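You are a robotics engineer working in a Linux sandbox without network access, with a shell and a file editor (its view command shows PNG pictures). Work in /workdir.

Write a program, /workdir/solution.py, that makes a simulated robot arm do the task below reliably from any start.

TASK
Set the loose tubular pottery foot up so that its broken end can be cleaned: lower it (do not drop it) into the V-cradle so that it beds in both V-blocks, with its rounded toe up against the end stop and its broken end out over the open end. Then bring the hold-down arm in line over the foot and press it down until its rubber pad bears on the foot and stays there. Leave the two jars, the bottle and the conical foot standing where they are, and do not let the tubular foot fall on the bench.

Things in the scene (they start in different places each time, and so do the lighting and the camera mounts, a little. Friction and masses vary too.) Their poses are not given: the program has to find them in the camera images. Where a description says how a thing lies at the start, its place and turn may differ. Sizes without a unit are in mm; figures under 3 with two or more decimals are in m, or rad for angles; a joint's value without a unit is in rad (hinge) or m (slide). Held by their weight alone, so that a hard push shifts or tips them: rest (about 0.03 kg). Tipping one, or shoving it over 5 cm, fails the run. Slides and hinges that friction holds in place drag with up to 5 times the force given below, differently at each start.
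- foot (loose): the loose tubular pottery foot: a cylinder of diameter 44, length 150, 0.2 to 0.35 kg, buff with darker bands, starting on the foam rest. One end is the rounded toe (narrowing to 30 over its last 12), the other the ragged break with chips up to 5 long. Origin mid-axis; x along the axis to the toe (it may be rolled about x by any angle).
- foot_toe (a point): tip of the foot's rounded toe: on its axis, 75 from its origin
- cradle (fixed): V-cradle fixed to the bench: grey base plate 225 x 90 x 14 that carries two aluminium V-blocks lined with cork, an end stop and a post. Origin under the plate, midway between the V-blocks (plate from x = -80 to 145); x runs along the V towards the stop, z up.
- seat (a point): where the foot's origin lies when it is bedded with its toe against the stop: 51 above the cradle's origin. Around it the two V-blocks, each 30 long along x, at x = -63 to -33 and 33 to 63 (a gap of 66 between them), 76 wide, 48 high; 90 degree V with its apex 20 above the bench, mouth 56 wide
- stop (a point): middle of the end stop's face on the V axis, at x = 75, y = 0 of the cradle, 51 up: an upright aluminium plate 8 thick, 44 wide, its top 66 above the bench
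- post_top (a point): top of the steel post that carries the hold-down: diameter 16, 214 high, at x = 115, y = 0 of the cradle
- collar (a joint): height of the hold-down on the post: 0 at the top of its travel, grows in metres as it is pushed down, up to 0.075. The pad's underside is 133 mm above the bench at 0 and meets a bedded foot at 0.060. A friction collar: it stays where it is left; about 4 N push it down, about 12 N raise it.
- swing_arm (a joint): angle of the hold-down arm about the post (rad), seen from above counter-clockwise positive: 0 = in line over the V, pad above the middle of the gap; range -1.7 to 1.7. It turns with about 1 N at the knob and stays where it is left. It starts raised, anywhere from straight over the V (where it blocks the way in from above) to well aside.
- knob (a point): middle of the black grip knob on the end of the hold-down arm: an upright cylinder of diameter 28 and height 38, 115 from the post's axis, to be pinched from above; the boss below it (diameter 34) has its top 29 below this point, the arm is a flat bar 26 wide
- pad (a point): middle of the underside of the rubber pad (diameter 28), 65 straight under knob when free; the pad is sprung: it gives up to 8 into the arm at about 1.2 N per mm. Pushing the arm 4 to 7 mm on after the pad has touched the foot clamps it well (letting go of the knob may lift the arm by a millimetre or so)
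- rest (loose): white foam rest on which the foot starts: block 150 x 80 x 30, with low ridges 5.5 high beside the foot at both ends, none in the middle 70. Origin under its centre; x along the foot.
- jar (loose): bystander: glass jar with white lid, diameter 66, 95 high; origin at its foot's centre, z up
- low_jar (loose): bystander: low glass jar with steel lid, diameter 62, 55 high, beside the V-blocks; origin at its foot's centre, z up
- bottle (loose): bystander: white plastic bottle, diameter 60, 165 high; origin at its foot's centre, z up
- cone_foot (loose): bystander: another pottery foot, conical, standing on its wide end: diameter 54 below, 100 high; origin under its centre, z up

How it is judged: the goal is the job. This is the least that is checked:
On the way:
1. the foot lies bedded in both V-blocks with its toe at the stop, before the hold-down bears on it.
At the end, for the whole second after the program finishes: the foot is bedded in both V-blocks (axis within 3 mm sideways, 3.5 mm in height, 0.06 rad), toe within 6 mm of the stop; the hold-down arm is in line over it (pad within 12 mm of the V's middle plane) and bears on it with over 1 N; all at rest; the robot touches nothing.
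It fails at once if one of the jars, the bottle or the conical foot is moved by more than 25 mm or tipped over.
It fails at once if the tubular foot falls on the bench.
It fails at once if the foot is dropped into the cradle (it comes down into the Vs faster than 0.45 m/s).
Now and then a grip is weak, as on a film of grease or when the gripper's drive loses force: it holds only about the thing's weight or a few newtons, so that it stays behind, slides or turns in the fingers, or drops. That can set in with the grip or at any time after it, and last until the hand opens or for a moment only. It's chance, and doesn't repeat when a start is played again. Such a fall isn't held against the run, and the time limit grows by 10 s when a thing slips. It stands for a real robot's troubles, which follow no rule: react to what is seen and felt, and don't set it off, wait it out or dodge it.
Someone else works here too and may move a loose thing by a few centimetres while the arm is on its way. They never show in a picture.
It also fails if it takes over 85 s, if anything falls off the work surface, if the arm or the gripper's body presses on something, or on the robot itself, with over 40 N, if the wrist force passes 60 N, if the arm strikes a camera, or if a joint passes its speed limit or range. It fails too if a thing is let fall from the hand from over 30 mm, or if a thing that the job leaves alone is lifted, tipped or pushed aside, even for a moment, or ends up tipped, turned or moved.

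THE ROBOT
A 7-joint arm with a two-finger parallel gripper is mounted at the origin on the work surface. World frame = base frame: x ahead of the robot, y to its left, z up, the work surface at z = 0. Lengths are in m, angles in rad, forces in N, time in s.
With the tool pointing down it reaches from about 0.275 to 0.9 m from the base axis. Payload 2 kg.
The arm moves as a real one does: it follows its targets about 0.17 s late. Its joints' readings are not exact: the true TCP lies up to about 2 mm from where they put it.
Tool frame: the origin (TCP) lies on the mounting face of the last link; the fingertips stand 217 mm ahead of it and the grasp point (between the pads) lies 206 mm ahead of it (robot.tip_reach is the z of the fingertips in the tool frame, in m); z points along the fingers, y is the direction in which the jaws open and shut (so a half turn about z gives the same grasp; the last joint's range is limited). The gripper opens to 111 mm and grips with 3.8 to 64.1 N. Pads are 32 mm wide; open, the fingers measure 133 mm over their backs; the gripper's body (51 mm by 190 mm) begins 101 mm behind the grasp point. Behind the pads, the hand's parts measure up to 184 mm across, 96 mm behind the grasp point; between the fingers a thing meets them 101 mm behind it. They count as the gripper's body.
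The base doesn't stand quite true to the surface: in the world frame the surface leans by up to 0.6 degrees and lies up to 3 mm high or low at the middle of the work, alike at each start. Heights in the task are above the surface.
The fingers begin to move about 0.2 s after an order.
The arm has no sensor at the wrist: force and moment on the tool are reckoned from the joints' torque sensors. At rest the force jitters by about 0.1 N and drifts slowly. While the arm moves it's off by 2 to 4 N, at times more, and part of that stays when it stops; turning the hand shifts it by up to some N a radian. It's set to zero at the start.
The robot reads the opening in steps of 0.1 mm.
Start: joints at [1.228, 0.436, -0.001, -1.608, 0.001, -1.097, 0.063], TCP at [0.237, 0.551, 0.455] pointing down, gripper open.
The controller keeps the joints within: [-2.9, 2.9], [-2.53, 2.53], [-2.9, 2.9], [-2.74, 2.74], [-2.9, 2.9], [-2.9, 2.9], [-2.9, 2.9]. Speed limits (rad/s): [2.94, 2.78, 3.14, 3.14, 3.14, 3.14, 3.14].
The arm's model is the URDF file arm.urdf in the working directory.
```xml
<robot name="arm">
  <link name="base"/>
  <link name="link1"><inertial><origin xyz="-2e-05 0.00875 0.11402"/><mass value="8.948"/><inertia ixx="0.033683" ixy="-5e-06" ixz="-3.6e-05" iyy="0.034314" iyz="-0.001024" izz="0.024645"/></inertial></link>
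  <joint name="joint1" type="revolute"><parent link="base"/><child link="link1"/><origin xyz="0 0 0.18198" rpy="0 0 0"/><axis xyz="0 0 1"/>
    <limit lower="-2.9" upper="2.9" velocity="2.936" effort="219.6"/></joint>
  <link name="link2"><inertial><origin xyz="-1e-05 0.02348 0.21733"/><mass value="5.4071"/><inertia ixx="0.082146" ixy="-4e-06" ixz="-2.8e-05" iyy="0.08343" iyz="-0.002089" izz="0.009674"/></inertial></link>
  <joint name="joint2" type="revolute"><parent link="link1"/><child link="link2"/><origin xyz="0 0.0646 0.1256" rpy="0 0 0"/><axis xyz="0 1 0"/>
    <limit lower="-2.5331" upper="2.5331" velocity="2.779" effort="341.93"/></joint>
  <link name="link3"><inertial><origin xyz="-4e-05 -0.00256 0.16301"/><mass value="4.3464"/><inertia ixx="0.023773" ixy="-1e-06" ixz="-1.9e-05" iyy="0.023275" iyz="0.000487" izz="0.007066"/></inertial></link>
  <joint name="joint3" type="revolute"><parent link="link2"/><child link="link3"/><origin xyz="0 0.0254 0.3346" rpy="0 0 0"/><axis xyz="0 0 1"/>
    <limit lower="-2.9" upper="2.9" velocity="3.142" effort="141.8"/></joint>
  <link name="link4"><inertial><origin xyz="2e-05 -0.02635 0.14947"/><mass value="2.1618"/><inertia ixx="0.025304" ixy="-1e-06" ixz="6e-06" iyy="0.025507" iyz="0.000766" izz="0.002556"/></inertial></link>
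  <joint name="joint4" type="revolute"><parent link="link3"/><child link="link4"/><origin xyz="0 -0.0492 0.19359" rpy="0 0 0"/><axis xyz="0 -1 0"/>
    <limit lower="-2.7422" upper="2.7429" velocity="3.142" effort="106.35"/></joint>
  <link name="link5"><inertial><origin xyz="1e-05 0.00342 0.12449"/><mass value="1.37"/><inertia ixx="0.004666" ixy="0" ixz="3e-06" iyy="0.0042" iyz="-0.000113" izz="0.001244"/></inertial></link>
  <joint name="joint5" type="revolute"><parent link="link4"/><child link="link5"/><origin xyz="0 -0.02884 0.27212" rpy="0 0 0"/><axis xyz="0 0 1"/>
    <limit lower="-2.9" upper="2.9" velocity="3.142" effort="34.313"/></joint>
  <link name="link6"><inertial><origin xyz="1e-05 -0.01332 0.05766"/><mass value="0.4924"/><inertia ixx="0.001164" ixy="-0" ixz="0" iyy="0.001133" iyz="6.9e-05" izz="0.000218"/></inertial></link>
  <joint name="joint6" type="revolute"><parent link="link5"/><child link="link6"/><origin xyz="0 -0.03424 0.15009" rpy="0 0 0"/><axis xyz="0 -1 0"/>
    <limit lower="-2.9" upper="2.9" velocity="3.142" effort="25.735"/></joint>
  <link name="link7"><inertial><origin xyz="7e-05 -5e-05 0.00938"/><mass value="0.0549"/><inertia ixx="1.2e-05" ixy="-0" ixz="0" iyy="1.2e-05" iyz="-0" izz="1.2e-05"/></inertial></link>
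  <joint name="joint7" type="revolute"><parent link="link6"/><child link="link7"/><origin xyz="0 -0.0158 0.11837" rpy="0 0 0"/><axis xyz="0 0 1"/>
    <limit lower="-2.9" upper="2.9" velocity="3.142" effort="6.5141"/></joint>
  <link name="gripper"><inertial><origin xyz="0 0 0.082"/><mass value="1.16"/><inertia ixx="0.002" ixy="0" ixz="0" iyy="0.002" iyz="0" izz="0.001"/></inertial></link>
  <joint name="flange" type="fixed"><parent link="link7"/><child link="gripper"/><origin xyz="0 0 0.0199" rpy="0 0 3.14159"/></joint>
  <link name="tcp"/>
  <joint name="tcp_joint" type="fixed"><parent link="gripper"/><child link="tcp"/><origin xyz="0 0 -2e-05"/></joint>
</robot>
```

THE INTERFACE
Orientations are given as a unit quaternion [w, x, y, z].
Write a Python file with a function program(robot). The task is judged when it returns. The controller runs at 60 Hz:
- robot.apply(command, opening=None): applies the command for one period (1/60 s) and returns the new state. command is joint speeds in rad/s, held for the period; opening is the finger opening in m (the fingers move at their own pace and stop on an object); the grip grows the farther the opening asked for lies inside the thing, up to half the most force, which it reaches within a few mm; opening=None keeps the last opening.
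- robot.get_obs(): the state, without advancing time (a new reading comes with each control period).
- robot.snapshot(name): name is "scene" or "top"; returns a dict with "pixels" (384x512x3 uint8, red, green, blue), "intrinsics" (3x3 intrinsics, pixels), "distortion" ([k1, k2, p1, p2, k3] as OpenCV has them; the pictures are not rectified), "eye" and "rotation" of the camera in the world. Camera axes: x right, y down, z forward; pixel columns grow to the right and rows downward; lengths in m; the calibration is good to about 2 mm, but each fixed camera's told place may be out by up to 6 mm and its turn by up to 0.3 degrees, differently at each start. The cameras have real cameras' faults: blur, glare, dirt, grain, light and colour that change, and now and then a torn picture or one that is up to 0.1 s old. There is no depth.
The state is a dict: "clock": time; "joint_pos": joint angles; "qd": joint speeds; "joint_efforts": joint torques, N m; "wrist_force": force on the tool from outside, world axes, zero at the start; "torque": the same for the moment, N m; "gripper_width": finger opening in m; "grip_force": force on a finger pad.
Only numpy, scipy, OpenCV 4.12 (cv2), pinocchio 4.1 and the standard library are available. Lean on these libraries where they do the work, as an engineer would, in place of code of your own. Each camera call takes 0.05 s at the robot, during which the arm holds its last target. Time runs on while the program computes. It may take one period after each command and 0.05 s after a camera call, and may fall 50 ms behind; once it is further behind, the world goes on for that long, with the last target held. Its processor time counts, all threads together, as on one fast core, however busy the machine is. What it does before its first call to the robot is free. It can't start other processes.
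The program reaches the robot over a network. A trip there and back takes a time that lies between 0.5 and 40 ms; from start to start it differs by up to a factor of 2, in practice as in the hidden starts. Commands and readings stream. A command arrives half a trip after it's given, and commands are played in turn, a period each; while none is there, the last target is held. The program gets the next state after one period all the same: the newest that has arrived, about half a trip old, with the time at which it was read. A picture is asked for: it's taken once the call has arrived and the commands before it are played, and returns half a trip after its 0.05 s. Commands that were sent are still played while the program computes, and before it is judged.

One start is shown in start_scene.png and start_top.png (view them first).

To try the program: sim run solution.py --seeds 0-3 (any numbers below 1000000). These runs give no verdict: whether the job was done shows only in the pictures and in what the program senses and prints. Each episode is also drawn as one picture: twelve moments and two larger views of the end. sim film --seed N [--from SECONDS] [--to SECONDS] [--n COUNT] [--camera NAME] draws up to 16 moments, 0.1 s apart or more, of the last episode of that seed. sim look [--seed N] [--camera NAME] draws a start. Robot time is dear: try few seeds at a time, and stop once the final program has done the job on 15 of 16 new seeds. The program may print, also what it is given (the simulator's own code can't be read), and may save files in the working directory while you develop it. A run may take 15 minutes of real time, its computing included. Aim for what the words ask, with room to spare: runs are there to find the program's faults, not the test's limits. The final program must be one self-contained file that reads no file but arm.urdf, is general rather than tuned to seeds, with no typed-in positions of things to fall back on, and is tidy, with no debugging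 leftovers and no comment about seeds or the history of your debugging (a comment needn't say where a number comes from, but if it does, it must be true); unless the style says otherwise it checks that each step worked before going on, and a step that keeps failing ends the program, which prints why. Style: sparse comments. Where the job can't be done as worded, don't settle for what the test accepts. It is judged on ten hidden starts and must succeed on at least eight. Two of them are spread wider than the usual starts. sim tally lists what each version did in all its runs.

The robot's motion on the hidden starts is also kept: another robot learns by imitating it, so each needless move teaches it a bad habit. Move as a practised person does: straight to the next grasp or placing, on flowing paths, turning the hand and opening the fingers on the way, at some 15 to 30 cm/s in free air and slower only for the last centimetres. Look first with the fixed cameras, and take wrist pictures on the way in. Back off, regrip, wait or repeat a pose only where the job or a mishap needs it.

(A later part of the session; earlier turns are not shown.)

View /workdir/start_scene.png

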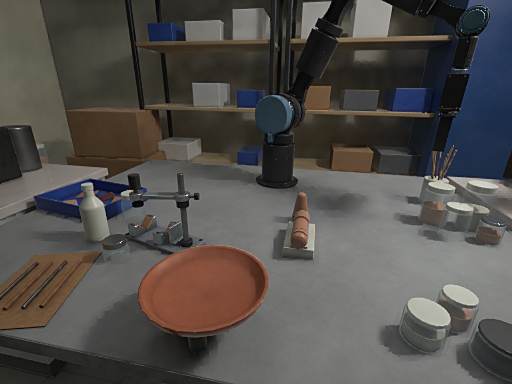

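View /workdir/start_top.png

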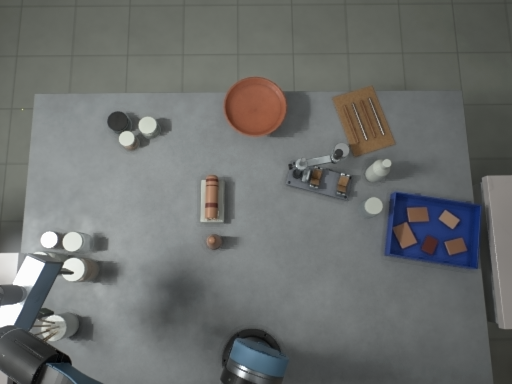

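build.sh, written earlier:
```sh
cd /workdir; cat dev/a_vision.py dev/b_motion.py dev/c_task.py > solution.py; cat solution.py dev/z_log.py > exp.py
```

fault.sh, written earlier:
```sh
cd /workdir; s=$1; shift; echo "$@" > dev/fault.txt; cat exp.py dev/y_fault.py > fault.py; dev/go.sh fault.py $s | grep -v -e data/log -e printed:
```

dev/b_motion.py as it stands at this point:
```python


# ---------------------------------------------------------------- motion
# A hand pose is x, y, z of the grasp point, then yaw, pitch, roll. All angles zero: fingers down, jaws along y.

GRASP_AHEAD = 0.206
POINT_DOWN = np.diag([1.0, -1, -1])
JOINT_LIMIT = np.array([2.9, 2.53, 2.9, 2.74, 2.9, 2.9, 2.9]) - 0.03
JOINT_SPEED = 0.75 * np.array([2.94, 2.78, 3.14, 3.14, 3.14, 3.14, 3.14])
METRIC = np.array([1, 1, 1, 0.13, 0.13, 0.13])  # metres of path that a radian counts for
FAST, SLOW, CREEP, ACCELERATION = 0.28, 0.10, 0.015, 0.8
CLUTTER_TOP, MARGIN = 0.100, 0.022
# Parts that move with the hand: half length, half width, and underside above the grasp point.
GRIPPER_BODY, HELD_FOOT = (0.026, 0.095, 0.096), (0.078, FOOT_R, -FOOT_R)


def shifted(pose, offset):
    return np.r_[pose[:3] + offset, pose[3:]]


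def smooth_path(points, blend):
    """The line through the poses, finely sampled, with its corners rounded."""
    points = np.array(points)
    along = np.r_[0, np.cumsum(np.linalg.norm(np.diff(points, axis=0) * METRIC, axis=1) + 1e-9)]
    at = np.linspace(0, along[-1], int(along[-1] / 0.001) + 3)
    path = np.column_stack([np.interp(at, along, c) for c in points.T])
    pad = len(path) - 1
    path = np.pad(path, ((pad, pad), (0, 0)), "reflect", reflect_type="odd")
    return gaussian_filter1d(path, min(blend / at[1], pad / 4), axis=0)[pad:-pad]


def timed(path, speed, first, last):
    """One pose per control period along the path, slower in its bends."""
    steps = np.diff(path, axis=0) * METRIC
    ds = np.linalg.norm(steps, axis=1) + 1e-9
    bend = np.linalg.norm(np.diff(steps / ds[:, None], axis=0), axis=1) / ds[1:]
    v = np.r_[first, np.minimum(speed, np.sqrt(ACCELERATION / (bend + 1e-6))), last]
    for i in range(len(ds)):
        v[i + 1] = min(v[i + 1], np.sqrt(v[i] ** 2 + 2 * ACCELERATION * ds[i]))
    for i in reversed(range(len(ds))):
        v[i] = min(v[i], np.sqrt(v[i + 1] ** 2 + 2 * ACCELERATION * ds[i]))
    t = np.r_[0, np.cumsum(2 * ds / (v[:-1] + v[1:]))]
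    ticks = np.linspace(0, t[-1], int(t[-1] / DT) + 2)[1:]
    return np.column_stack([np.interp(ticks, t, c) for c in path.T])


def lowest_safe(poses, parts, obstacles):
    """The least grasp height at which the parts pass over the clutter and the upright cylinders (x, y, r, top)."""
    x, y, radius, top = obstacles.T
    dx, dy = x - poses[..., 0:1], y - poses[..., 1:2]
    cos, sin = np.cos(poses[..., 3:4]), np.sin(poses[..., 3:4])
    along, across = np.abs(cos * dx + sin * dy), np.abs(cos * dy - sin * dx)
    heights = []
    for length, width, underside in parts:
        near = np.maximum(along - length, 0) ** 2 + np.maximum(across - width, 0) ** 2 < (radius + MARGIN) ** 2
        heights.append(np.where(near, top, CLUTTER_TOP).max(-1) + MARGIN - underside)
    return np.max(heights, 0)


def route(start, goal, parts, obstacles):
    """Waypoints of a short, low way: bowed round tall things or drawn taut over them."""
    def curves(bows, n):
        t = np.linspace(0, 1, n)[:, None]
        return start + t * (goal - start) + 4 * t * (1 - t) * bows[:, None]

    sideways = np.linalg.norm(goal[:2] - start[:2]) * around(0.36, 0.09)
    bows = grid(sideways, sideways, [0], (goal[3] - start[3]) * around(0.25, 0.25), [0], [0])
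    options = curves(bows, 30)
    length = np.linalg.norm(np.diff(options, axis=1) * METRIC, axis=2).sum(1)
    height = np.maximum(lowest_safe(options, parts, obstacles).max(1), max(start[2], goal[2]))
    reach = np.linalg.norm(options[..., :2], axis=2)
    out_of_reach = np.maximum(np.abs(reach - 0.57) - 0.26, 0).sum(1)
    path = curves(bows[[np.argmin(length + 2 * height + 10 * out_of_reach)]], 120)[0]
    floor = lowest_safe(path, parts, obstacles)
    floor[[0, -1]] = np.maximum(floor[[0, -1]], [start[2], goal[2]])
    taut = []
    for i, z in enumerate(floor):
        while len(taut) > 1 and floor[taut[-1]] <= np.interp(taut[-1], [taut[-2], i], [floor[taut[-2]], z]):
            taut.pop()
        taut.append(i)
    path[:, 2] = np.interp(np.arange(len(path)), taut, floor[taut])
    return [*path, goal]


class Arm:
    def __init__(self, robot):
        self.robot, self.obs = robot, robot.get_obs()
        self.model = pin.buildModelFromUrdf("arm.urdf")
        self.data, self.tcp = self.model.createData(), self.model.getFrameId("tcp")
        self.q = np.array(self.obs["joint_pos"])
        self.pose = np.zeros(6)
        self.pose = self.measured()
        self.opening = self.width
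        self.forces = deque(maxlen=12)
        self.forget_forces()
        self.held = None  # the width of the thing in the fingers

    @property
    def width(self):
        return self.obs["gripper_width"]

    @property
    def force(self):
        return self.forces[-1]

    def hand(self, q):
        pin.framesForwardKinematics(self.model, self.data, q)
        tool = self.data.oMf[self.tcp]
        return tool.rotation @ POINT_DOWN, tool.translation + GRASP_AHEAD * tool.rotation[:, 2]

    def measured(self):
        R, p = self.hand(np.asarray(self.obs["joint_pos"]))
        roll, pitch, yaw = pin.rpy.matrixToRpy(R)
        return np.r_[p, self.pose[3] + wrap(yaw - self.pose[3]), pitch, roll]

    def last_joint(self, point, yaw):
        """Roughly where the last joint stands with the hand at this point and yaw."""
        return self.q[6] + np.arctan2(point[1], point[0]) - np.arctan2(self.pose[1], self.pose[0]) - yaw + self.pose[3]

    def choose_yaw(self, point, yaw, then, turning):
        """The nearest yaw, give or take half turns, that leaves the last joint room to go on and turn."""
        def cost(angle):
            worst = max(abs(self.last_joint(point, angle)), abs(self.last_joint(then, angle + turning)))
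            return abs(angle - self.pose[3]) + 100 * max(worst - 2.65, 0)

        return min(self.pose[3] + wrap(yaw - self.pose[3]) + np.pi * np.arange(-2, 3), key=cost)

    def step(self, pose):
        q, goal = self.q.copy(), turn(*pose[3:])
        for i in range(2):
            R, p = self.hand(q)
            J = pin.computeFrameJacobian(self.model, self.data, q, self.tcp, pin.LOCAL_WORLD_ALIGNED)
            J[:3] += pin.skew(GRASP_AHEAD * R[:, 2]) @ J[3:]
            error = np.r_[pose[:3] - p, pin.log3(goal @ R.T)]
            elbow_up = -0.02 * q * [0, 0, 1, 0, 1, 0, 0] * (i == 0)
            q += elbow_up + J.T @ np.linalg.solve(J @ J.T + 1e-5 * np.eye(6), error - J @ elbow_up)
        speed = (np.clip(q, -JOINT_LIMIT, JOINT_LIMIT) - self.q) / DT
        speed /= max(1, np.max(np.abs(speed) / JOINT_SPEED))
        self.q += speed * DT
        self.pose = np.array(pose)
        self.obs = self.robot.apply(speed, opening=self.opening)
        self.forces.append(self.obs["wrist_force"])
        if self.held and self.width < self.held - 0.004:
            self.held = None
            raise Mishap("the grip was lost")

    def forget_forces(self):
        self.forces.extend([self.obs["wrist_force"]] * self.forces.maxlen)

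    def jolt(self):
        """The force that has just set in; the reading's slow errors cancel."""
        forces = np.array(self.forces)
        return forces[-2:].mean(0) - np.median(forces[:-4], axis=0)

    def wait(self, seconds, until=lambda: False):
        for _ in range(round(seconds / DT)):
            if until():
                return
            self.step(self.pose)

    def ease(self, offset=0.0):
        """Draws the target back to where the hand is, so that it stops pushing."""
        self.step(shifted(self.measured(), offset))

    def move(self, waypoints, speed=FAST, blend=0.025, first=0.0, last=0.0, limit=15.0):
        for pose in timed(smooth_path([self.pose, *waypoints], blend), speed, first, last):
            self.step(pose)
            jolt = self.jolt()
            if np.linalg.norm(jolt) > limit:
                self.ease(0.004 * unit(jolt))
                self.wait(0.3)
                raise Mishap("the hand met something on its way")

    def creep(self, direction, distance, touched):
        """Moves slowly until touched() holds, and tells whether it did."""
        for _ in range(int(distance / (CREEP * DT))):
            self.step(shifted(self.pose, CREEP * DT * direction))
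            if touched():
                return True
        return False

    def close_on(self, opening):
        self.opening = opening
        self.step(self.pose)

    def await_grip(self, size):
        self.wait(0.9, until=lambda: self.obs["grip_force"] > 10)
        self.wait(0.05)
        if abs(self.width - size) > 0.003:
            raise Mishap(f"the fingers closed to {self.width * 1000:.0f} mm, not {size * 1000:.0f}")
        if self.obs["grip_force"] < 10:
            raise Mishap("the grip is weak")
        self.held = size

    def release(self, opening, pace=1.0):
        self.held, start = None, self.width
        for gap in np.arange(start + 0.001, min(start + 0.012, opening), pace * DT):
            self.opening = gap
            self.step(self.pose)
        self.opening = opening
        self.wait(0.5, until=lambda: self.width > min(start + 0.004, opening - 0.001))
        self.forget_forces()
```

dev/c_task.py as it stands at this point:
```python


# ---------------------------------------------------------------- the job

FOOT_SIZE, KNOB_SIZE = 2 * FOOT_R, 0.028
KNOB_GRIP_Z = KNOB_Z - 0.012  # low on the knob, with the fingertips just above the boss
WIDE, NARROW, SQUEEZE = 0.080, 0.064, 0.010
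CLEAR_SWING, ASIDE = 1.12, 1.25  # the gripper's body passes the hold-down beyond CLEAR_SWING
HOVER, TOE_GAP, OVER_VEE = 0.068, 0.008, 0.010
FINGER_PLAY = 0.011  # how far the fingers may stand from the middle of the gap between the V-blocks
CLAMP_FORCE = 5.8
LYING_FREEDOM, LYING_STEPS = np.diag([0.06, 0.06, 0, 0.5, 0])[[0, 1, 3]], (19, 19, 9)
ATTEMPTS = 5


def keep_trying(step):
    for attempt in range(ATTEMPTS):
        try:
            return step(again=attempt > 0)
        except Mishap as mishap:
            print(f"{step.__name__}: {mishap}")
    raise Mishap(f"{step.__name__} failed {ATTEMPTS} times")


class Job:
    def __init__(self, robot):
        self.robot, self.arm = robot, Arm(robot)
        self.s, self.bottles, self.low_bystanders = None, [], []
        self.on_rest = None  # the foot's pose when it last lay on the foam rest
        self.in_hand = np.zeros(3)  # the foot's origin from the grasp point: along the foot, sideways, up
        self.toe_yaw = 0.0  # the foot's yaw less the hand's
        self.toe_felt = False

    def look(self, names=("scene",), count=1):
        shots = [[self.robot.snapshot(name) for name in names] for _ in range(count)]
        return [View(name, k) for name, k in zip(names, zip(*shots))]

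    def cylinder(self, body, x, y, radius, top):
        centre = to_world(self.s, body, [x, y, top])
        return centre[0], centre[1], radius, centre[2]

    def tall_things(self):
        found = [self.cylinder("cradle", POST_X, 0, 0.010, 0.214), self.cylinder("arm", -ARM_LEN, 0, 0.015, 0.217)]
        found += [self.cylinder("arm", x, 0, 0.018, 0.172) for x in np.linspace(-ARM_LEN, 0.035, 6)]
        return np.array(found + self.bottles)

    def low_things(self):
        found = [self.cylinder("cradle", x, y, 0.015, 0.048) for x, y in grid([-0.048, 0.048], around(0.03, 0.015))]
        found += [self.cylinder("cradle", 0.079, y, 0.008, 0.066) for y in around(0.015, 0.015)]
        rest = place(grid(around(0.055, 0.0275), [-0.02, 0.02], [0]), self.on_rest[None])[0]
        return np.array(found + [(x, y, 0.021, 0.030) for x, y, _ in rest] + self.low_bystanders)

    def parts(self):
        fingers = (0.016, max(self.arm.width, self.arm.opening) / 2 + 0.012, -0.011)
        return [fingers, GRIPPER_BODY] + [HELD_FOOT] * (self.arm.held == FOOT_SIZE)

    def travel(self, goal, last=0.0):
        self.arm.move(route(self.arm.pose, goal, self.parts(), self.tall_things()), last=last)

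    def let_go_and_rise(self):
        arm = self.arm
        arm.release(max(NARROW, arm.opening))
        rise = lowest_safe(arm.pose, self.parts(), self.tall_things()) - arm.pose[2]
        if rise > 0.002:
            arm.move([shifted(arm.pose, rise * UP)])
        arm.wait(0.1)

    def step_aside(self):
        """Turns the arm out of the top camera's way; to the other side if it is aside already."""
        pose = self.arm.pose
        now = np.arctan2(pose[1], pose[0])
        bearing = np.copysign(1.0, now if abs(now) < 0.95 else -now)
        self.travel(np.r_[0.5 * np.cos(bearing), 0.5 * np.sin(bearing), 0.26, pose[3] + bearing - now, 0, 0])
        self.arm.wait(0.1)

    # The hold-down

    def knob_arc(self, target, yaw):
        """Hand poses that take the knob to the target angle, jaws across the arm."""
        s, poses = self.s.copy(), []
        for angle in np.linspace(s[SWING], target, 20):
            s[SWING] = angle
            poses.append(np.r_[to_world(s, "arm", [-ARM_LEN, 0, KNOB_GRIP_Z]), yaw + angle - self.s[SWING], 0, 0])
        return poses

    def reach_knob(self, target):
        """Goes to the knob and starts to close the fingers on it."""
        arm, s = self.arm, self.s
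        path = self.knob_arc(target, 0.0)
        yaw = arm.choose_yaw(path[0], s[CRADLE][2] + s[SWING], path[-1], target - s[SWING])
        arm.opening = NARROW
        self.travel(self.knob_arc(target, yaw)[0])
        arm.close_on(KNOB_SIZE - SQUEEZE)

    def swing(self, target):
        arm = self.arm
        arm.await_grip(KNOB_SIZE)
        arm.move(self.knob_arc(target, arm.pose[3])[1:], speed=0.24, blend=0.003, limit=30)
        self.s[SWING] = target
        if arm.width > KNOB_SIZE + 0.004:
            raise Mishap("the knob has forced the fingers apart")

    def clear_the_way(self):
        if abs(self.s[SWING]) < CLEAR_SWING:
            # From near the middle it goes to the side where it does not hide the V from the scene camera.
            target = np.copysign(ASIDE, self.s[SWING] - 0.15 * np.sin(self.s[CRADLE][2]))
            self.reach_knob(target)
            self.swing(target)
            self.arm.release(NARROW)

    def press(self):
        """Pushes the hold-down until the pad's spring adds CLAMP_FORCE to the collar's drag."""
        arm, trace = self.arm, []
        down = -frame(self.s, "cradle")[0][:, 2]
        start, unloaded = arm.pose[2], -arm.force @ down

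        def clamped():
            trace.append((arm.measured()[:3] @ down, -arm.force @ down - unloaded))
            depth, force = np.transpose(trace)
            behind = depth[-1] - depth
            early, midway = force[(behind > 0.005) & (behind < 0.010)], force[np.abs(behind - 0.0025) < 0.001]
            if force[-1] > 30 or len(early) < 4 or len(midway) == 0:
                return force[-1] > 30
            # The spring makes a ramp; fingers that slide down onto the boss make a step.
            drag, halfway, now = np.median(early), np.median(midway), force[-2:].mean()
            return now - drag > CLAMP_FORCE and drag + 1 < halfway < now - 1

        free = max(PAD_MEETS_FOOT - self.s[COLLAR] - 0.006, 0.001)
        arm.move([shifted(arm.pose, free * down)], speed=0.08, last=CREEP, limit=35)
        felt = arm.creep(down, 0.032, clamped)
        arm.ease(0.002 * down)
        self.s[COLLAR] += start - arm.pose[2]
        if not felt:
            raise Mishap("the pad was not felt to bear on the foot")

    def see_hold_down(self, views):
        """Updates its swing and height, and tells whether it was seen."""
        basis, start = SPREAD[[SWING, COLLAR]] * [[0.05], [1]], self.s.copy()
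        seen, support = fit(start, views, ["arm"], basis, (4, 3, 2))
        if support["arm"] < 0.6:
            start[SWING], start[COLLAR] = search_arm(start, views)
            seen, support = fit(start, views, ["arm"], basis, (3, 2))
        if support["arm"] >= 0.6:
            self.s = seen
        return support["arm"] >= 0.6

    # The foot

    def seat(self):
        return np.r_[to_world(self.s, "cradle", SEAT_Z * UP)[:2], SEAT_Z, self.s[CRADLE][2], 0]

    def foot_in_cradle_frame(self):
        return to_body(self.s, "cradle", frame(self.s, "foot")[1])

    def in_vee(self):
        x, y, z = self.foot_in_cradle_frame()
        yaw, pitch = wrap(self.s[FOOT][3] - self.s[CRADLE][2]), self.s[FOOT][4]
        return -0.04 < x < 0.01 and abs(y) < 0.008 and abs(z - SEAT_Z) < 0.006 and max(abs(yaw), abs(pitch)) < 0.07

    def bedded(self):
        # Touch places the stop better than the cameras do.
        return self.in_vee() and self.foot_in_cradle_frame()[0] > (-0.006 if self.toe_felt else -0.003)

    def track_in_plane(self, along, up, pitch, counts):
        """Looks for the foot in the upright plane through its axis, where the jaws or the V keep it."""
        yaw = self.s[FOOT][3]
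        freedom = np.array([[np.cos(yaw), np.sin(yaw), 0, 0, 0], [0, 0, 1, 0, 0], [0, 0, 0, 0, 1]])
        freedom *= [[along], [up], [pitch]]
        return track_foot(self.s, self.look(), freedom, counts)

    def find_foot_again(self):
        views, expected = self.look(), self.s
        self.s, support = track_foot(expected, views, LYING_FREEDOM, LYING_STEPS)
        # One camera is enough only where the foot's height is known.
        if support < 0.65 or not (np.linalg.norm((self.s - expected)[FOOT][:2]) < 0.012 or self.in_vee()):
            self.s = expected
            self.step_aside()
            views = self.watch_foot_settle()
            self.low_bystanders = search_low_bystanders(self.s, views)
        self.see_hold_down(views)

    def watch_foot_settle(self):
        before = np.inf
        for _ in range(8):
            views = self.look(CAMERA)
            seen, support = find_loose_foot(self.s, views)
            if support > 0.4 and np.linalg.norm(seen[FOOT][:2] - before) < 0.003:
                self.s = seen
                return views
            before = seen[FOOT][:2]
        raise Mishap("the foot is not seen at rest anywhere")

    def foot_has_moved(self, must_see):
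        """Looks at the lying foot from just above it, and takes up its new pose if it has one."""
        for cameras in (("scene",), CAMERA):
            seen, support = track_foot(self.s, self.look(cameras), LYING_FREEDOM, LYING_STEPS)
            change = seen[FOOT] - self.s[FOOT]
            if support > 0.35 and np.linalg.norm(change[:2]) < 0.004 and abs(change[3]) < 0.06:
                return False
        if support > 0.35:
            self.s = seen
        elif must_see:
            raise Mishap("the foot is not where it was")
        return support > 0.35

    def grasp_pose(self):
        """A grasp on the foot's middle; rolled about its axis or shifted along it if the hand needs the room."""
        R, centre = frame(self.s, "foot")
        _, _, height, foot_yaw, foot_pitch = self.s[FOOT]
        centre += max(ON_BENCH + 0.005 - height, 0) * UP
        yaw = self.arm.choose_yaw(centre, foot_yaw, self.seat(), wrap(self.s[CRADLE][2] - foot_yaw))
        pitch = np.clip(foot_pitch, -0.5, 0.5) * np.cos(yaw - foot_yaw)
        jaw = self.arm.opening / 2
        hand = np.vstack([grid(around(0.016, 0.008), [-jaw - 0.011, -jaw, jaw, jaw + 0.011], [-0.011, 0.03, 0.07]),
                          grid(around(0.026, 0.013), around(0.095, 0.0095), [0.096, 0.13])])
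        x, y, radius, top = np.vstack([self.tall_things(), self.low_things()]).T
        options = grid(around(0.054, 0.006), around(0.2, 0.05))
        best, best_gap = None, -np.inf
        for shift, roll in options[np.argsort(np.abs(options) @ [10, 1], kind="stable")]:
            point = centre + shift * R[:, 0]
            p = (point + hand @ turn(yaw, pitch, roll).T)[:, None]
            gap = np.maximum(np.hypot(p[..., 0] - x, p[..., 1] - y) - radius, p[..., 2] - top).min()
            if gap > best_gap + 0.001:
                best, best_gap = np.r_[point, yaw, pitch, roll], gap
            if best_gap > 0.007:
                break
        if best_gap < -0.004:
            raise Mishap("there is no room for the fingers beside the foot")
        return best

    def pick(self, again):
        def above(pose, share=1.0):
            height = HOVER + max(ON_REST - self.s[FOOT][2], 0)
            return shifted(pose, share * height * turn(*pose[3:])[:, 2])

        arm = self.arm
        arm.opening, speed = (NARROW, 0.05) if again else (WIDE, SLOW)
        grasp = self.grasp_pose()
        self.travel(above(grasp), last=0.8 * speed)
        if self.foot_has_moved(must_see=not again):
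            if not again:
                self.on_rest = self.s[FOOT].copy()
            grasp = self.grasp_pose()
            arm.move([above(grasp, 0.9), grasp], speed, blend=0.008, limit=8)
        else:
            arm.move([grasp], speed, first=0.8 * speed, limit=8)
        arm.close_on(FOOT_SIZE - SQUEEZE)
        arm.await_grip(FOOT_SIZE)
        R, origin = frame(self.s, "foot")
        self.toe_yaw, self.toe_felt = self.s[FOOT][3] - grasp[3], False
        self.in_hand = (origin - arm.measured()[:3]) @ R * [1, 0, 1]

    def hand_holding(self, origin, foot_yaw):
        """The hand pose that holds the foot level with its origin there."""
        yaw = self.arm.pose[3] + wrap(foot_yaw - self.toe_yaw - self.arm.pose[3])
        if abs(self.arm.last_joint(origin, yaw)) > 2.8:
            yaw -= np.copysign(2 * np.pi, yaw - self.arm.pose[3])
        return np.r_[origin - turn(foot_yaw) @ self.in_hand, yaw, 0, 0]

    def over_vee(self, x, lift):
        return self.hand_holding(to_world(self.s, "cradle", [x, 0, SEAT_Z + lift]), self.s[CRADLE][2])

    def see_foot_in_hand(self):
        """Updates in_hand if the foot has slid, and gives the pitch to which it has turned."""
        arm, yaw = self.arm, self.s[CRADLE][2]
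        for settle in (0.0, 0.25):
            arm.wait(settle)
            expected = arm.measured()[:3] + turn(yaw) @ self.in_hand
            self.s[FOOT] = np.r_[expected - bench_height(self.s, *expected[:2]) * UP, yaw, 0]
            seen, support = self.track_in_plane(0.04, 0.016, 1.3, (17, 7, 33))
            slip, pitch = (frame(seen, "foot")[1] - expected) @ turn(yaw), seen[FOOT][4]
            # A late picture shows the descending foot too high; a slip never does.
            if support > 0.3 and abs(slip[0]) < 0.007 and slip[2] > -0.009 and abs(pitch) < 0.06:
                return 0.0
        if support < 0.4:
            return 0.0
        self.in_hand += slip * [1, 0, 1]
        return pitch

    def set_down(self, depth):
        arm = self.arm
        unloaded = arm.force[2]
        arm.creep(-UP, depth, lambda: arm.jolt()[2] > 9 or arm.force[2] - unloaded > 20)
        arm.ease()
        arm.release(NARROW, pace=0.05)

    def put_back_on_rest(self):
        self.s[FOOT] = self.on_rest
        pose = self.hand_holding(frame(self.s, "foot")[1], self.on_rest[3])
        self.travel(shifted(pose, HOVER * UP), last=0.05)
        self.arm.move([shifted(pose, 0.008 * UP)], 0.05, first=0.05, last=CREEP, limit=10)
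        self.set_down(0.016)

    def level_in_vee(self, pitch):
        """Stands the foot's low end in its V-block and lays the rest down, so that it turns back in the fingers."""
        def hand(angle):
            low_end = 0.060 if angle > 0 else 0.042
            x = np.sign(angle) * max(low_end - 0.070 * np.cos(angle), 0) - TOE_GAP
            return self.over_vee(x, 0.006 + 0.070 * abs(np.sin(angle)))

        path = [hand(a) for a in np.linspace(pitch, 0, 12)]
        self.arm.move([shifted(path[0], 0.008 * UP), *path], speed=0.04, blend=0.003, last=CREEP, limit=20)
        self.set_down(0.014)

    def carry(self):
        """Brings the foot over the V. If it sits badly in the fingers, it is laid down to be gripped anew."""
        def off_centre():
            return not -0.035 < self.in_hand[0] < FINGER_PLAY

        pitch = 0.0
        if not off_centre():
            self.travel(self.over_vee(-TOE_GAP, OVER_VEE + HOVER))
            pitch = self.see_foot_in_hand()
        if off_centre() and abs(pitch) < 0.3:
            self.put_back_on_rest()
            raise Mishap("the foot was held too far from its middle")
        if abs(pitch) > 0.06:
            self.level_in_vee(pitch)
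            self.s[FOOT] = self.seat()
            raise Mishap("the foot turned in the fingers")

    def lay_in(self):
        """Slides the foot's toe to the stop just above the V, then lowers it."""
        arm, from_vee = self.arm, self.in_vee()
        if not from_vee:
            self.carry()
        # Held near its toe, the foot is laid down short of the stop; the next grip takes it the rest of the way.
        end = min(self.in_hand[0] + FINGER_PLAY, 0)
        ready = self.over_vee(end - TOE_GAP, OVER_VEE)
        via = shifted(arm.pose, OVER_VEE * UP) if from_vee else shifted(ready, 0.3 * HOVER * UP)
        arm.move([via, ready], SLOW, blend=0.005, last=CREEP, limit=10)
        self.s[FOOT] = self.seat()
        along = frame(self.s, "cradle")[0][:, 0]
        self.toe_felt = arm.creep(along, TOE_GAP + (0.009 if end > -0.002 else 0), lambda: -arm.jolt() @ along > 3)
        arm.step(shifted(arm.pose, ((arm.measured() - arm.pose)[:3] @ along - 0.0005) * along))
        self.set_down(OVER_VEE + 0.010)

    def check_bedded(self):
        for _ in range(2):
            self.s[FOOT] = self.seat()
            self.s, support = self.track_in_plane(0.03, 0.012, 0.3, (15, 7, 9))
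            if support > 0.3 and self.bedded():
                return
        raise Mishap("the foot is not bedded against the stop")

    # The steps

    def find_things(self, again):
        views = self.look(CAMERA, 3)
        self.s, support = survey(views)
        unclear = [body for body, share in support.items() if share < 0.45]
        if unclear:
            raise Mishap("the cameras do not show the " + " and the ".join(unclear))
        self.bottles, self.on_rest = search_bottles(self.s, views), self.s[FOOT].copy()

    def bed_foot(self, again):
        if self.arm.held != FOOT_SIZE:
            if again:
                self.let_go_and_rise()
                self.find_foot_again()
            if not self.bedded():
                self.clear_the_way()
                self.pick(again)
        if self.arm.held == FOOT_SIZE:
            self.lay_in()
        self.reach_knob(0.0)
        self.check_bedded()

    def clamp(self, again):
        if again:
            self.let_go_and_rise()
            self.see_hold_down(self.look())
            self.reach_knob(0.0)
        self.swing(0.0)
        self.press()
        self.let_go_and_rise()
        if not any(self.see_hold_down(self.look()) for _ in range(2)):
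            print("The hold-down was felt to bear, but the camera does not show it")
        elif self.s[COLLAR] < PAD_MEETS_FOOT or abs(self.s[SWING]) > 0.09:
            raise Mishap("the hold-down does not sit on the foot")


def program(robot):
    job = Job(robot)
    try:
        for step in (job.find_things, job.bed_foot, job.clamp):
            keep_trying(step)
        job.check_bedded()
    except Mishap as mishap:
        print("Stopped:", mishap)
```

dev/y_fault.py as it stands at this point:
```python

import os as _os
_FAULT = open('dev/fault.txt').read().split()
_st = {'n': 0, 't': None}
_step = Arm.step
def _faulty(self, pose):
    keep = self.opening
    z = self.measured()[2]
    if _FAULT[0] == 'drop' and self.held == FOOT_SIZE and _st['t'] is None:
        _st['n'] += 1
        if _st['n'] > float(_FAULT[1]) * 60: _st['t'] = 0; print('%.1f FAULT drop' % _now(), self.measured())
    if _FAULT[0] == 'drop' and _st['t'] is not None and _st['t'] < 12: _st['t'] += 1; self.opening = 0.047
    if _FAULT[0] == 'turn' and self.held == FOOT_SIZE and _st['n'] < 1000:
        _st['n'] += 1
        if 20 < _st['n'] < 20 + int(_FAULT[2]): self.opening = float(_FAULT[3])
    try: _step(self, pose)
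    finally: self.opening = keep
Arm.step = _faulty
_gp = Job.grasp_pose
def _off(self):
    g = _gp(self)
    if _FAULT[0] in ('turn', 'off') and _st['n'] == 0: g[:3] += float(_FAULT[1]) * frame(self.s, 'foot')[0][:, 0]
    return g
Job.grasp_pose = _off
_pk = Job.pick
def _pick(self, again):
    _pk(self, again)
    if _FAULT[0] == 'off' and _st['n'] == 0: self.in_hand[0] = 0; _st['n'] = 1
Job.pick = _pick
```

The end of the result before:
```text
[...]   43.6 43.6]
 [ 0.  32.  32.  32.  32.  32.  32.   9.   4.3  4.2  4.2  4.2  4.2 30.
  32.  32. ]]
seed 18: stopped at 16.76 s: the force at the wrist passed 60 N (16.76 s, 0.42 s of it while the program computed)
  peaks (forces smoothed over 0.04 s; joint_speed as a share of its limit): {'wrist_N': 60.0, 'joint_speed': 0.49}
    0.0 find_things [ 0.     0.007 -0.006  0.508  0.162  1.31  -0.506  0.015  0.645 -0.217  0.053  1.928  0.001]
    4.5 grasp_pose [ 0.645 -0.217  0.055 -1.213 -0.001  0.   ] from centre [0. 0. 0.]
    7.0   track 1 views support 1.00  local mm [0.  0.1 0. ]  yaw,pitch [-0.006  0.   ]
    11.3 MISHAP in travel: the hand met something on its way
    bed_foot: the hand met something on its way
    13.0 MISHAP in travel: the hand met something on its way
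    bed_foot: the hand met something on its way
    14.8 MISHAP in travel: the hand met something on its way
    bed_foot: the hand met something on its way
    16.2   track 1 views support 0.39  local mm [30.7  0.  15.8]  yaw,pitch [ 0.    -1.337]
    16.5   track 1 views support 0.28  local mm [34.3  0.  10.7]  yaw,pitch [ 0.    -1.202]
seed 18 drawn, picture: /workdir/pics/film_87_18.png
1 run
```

```bash
cd /workdir; sim film --seed 18 --from 8.4 --to 16.7 --n 16 | tee /tmp/f; cp $(cut -d' ' -f2 /tmp/f) pics/z.png
```

View /workdir/pics/z.png

```text
picture: /workdir/pics/part_2_18.png
```

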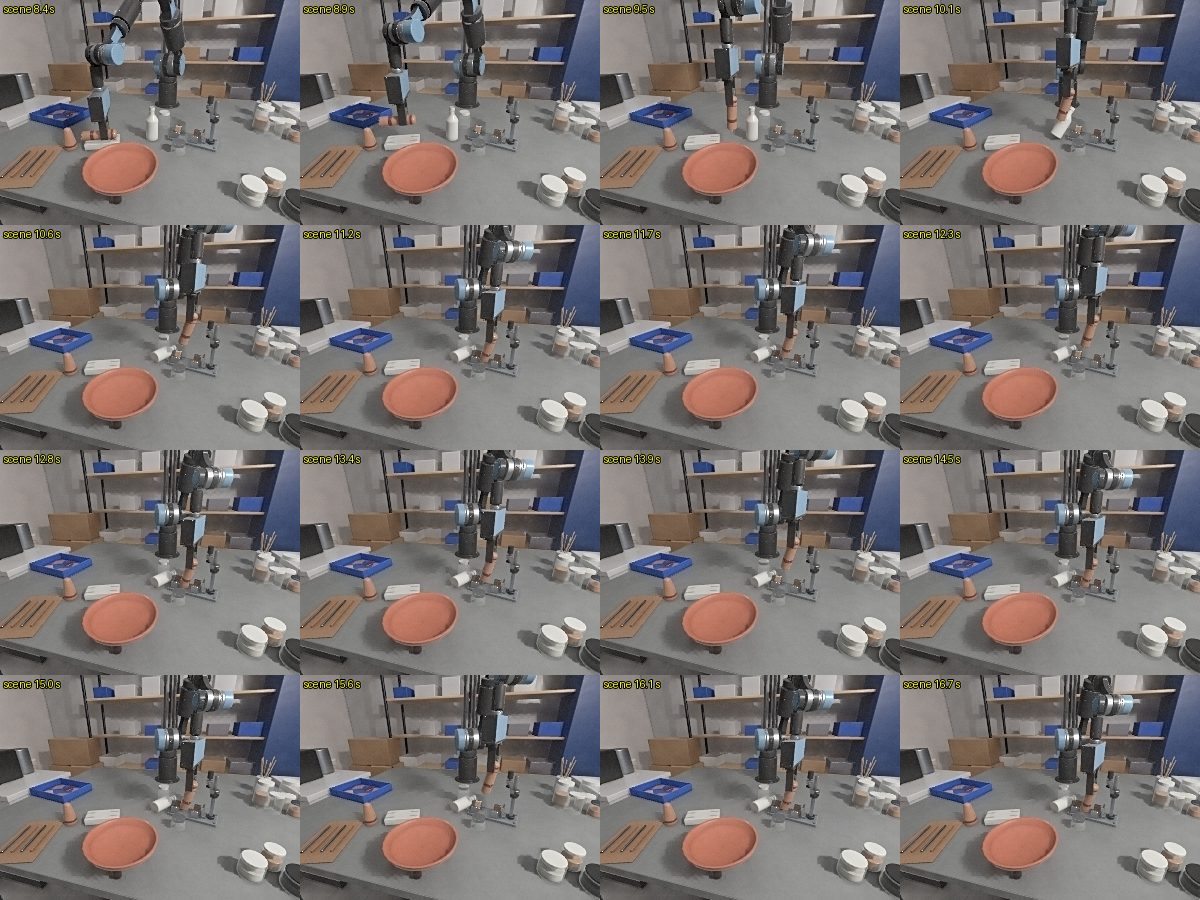

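```bash
cd /workdir; python3 - <<'E'
def rep(a,b):
    global t
    assert t.count(a)==1,(a,t.count(a)); t=t.replace(a,b)
def between(a,b,new):
    global t
    i=t.index(a); j=t.index(b,i) if b else len(t); t=t[:i]+new+t[j:]
t=open('dev/b_motion.py').read()
rep('''# Parts that move with the hand: half length, half width, and underside above the grasp point.
GRIPPER_BODY, HELD_FOOT = (0.026, 0.095, 0.096), (0.078, FOOT_R, -FOOT_R)
''','')
rep('''    """The least grasp height at which the parts pass over the clutter and the upright cylinders (x, y, r, top)."""
''','''    """The least grasp height that clears the clutter and the obstacles, upright cylinders (x, y, radius, top).

    Each part that moves with the hand is a half length, a half width and its underside above the grasp point.
    """
''')
open('dev/b_motion.py','w').write(t)
t=open('dev/c_task.py').read()
between("        self.in_hand = np.zeros(3)","        self.toe_felt = False\n",'''        self.in_hand = np.zeros(3)  # the held foot's origin from the grasp point, in the foot's axes
        self.toe_yaw = self.toe_pitch = 0.0  # the held foot's angles less the hand's
''')
between("    def parts(self):","    def travel",'''    def sag(self):
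        return (0.075 + abs(self.in_hand[0])) * abs(np.sin(self.toe_pitch))

    def parts(self):
        parts = [(0.016, max(self.arm.width, self.arm.opening) / 2 + 0.012, -0.011), (0.026, 0.095, 0.096)]
        if self.arm.held == FOOT_SIZE:  # with room for it to slide and tilt in the fingers
            parts.append((0.078 + abs(self.in_hand[0]), FOOT_R, -FOOT_R - 0.018 - self.sag()))
        return parts

''')
between("    def track_in_plane","    def find_foot_again",'''    def track_in_plane(self, pose, spans, counts):
        """Looks for the foot in the upright plane through its axis, where the jaws or the V keep it."""
        ways = np.array([[np.cos(pose[3]), np.sin(pose[3]), 0, 0, 0], [0, 0, 1, 0, 0], [0, 0, 0, 0, 1]])
        return track_foot(with_foot(self.s, pose), self.look(), np.diag(spans) @ ways, counts)

''')
rep("        self.toe_yaw, self.toe_felt = self.s[FOOT][3] - grasp[3], False\n","        self.toe_yaw, self.toe_pitch, self.toe_felt = self.s[FOOT][3] - grasp[3], 0.0, False\n")
between("    def hand_holding","    def set_down",'''    def hand_holding(self, origin, foot_yaw, foot_pitch=0.0):
        """The upright hand's pose with the held foot's origin there."""
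        yaw = self.arm.pose[3] + wrap(foot_yaw - self.toe_yaw - self.arm.pose[3])
        if abs(self.arm.last_joint(origin, yaw)) > 2.8:
            yaw -= np.copysign(2 * np.pi, yaw - self.arm.pose[3])
        return np.r_[origin - turn(foot_yaw, foot_pitch) @ self.in_hand, yaw, 0, 0]

    def over_vee(self, x, lift, foot_pitch=0.0):
        origin = to_world(self.s, "cradle", [x, 0, SEAT_Z + lift])
        return self.hand_holding(origin, self.s[CRADLE][2], foot_pitch)

    def see_foot_in_hand(self):
        """Takes up any slip or turn in the fingers, and tells whether the foot was seen."""
        arm = self.arm
        yaw = arm.pose[3] + self.toe_yaw
        for settle in (0.0, 0.25):
            arm.wait(settle)
            hand = arm.measured()[:3]
            origin = hand + turn(yaw, self.toe_pitch) @ self.in_hand
            pose = np.r_[origin - bench_height(self.s, *origin[:2]) * UP, yaw, self.toe_pitch]
            seen, support = self.track_in_plane(pose, (0.04, 0.028, 1.5), (17, 11, 39))
            R, seen_origin = frame(seen, "foot")
            slip, pitch = (seen_origin - origin) @ turn(yaw), seen[FOOT][4]
            # A late picture shows the descending foot too high; a slip never does.
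            if support > 0.4 and abs(slip[0]) < 0.007 and slip[2] > -0.009 and abs(pitch - self.toe_pitch) < 0.06:
                return True
        if support > 0.3:
            self.in_hand, self.toe_pitch = (seen_origin - hand) @ R * [1, 0, 1], pitch
        return support > 0.4

''')
between("    def level_in_vee","    # The steps",'''    def level_in_vee(self):
        """Stands the foot's low end in its V-block and lays the rest down, so that it turns back in the fingers."""
        def hand(pitch):
            low_end = 0.060 if pitch > 0 else 0.042
            x = np.sign(pitch) * max(low_end - 0.070 * np.cos(pitch), 0) - TOE_GAP
            return self.over_vee(x, 0.006 + 0.070 * abs(np.sin(pitch)), pitch)

        path = [hand(pitch) for pitch in np.linspace(self.toe_pitch, 0, 12)]
        self.arm.move([shifted(path[0], 0.015 * UP), *path], 0.04, blend=0.003, last=CREEP, limit=20)
        self.set_down(0.014)

    def carry(self, again):
        """Brings the foot down to just above the V. If it sits badly in the fingers, it is laid down instead."""
        def off_centre():
            return not -0.035 < self.in_hand[0] < FINGER_PLAY and abs(self.toe_pitch) < 0.3

        if again:
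            self.see_foot_in_hand()
        if not off_centre():
            self.travel(self.over_vee(-TOE_GAP, OVER_VEE + HOVER + self.sag(), self.toe_pitch))
            speed = SLOW if self.see_foot_in_hand() else 0.03
            self.s[FOOT] = self.seat()
        if off_centre():
            self.put_back_on_rest()
            raise Mishap("the foot was held too far from its middle")
        if abs(self.toe_pitch) > 0.06:
            self.level_in_vee()
            raise Mishap("the foot turned in the fingers")
        self.line_up(self.over_vee(self.furthest() - TOE_GAP, OVER_VEE + 0.3 * HOVER), speed)

    def furthest(self):
        """Held near its toe, the foot is laid down short of the stop; the next grip takes it the rest of the way."""
        return min(self.in_hand[0] + FINGER_PLAY, 0)

    def line_up(self, via, speed):
        ready = self.over_vee(self.furthest() - TOE_GAP, OVER_VEE)
        self.arm.move([via, ready], speed, blend=0.005, last=CREEP, limit=10)

    def lay_in(self):
        """Slides the foot's toe to the stop just above the V, then lowers it."""
        arm, along = self.arm, frame(self.s, "cradle")[0][:, 0]
        distance = TOE_GAP + (0.009 if self.furthest() > -0.002 else 0)
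        self.toe_felt = arm.creep(along, distance, lambda: -arm.jolt() @ along > 3)
        arm.step(shifted(arm.pose, ((arm.measured() - arm.pose)[:3] @ along - 0.0005) * along))
        self.set_down(OVER_VEE + 0.010)

    def check_bedded(self):
        for _ in range(2):
            self.s, support = self.track_in_plane(self.seat(), (0.03, 0.012, 0.3), (15, 7, 9))
            if support > 0.35 and self.bedded():
                return
        self.s[FOOT], self.toe_felt = self.seat(), False
        raise Mishap("the foot is not bedded against the stop")

''')
between("    def bed_foot","    def clamp",'''    def bed_foot(self, again):
        """Ends with the foot checked and the fingers closing on the knob."""
        if self.arm.held == FOOT_SIZE:
            self.carry(again=True)
            self.lay_in()
        else:
            if again:
                self.let_go_and_rise()
                self.find_foot_again()
            if not self.bedded():
                self.clear_the_way()
                self.pick(again)
                if self.in_vee():
                    self.line_up(shifted(self.arm.pose, OVER_VEE * UP), 0.05)
                else:
                    self.carry(again=False)
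                self.lay_in()
        self.reach_knob(0.0)
        self.check_bedded()

''')
open('dev/c_task.py','w').write(t)
t=open('dev/y_fault.py').read()
rep("    try: _step(self, pose)","""    if _FAULT[0] == 'knob' and self.held == KNOB_SIZE and _J[0].toe_felt and _st['n'] < 3:
        if z < float(_FAULT[1]): self.opening = 0.02795; _st['n'] = 1
    elif _FAULT[0] == 'knob' and _st['n'] == 1: _st['n'] = 3
    if _FAULT[0] == 'dropv' and self.held == FOOT_SIZE and _st['t'] is None and z < float(_FAULT[1]) and _J[0].in_vee(): _st['t'] = 0; print('FAULT')
    if _FAULT[0] == 'dropv' and _st['t'] is not None and _st['t'] < 10: _st['t'] += 1; self.opening = 0.047
    try: _step(self, pose)""")
open('dev/y_fault.py','w').write(t)
E
sh dev/build.sh; sh dev/fault.sh 18 turn 0.018 9 0.04385; sh dev/fault.sh 13 knob 0.142; sh dev/fault.sh 19 dropv 0.125
```

```text
seed 18: ran (27.44 s, 0.44 s of it while the program computed)
  peaks (forces smoothed over 0.04 s; joint_speed as a share of its limit): {'wrist_N': 34.14, 'joint_speed': 0.52}
    0.0 find_things [ 0.     0.007 -0.006  0.508  0.162  1.31  -0.506  0.015  0.645 -0.217  0.053  1.928  0.001]
    4.5 grasp_pose [ 0.645 -0.217  0.055 -1.213 -0.001  0.   ] from centre [0. 0. 0.]
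    7.1   track 1 views support 1.00  local mm [0. 0. 0.]  yaw,pitch [-0.008  0.   ]
    11.2   track 1 views support 0.78  local mm [-2.6  0.  -1.8]  yaw,pitch [ 0.    -0.109]
    11.5   track 1 views support 0.83  local mm [-2.6  0.  -1.2]  yaw,pitch [ 0.    -0.113]
    14.0 creep True [13.439 -1.744 51.789]
    bed_foot: the foot turned in the fingers
    15.2   track 1 views support 0.90  local mm [-7.8  3.4  0. ]  yaw,pitch [-0.009  0.   ]
    15.2 see_hold_down True [-1236.647    14.32 ]
    15.2 grasp_pose [ 0.502  0.155  0.05  -1.84  -0.     0.   ] from centre [0. 0. 0.]
    15.6   track 1 views support 0.90  local mm [-0.3  0.1  0. ]  yaw,pitch [-0.005  0.   ]
    18.4 creep True [ 0.285 -0.431 62.356]
    19.5 creep True [ 0.272 -1.769 49.293]
    22.0   track 1 views support 0.88  local mm [ 0.5 -0.   1.6]  yaw,pitch [0.    0.012]
    25.1 creep True [  0.14   -1.55  123.288]
    26.0 see_hold_down True [-16.266  63.582]
    26.0   track 1 views support 0.83  local mm [0.2 0.  1.3]  yaw,pitch [0.    0.009]
seed 18 drawn, picture: /workdir/pics/film_88_18.png
1 run
seed 13: ran (21.5 s, 0.41 s of it while the program computed)
  peaks (forces smoothed over 0.04 s; joint_speed as a share of its limit): {'wrist_N': 18.67, 'joint_speed': 0.56}
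    0.0 find_things [ 0.001  0.006 -0.007  0.601  0.164  1.42  -0.884  0.004  0.599 -0.166  0.053 -0.53  -0.001]
    4.3 grasp_pose [ 0.599 -0.166  0.056 -0.53  -0.001  0.   ] from centre [0. 0. 0.]
    6.5   track 1 views support 1.00  local mm [-0.2 -0.1  0. ]  yaw,pitch [-0.001  0.   ]
    10.5   track 1 views support 0.85  local mm [ 1.3 -0.  10.8]  yaw,pitch [ 0.    -0.011]
    12.1 creep True [-0.099 -0.728 62.065]
    13.0 creep True [-0.055 -1.32  52.062]
    15.2   track 1 views support 0.90  local mm [0.6 0.  1.2]  yaw,pitch [0.    0.018]
    19.1 creep True [  0.415  -0.825 114.541]
    20.1 see_hold_down True [-21.62   64.111]
    20.1   track 1 views support 0.81  local mm [-0.2  0.   0.2]  yaw,pitch [0.   0.02]
seed 13 drawn, picture: /workdir/pics/film_89_13.png
1 run
seed 19: stopped at 12.25 s: the force at the wrist passed 60 N (12.25 s, 0.42 s of it while the program computed)
  peaks (forces smoothed over 0.04 s; joint_speed as a share of its limit): {'wrist_N': 63.8, 'joint_speed': 0.48}
    0.0 find_things [-0.     0.003 -0.009  0.54   0.282  1.309 -0.135  0.016  0.623 -0.138  0.053  1.887  0.003]
    4.7 grasp_pose [ 0.623 -0.138  0.054 -1.254 -0.003  0.   ] from centre [0. 0. 0.]
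    7.3   track 1 views support 0.97  local mm [ 0.4 -0.8  0. ]  yaw,pitch [-0.026  0.   ]
    11.3   track 1 views support 0.93  local mm [-2.   0.  12.3]  yaw,pitch [ 0.    -0.002]
    FAULT
    bed_foot: the grip was lost
seed 19 drawn, picture: /workdir/pics/film_90_19.png
1 run
```

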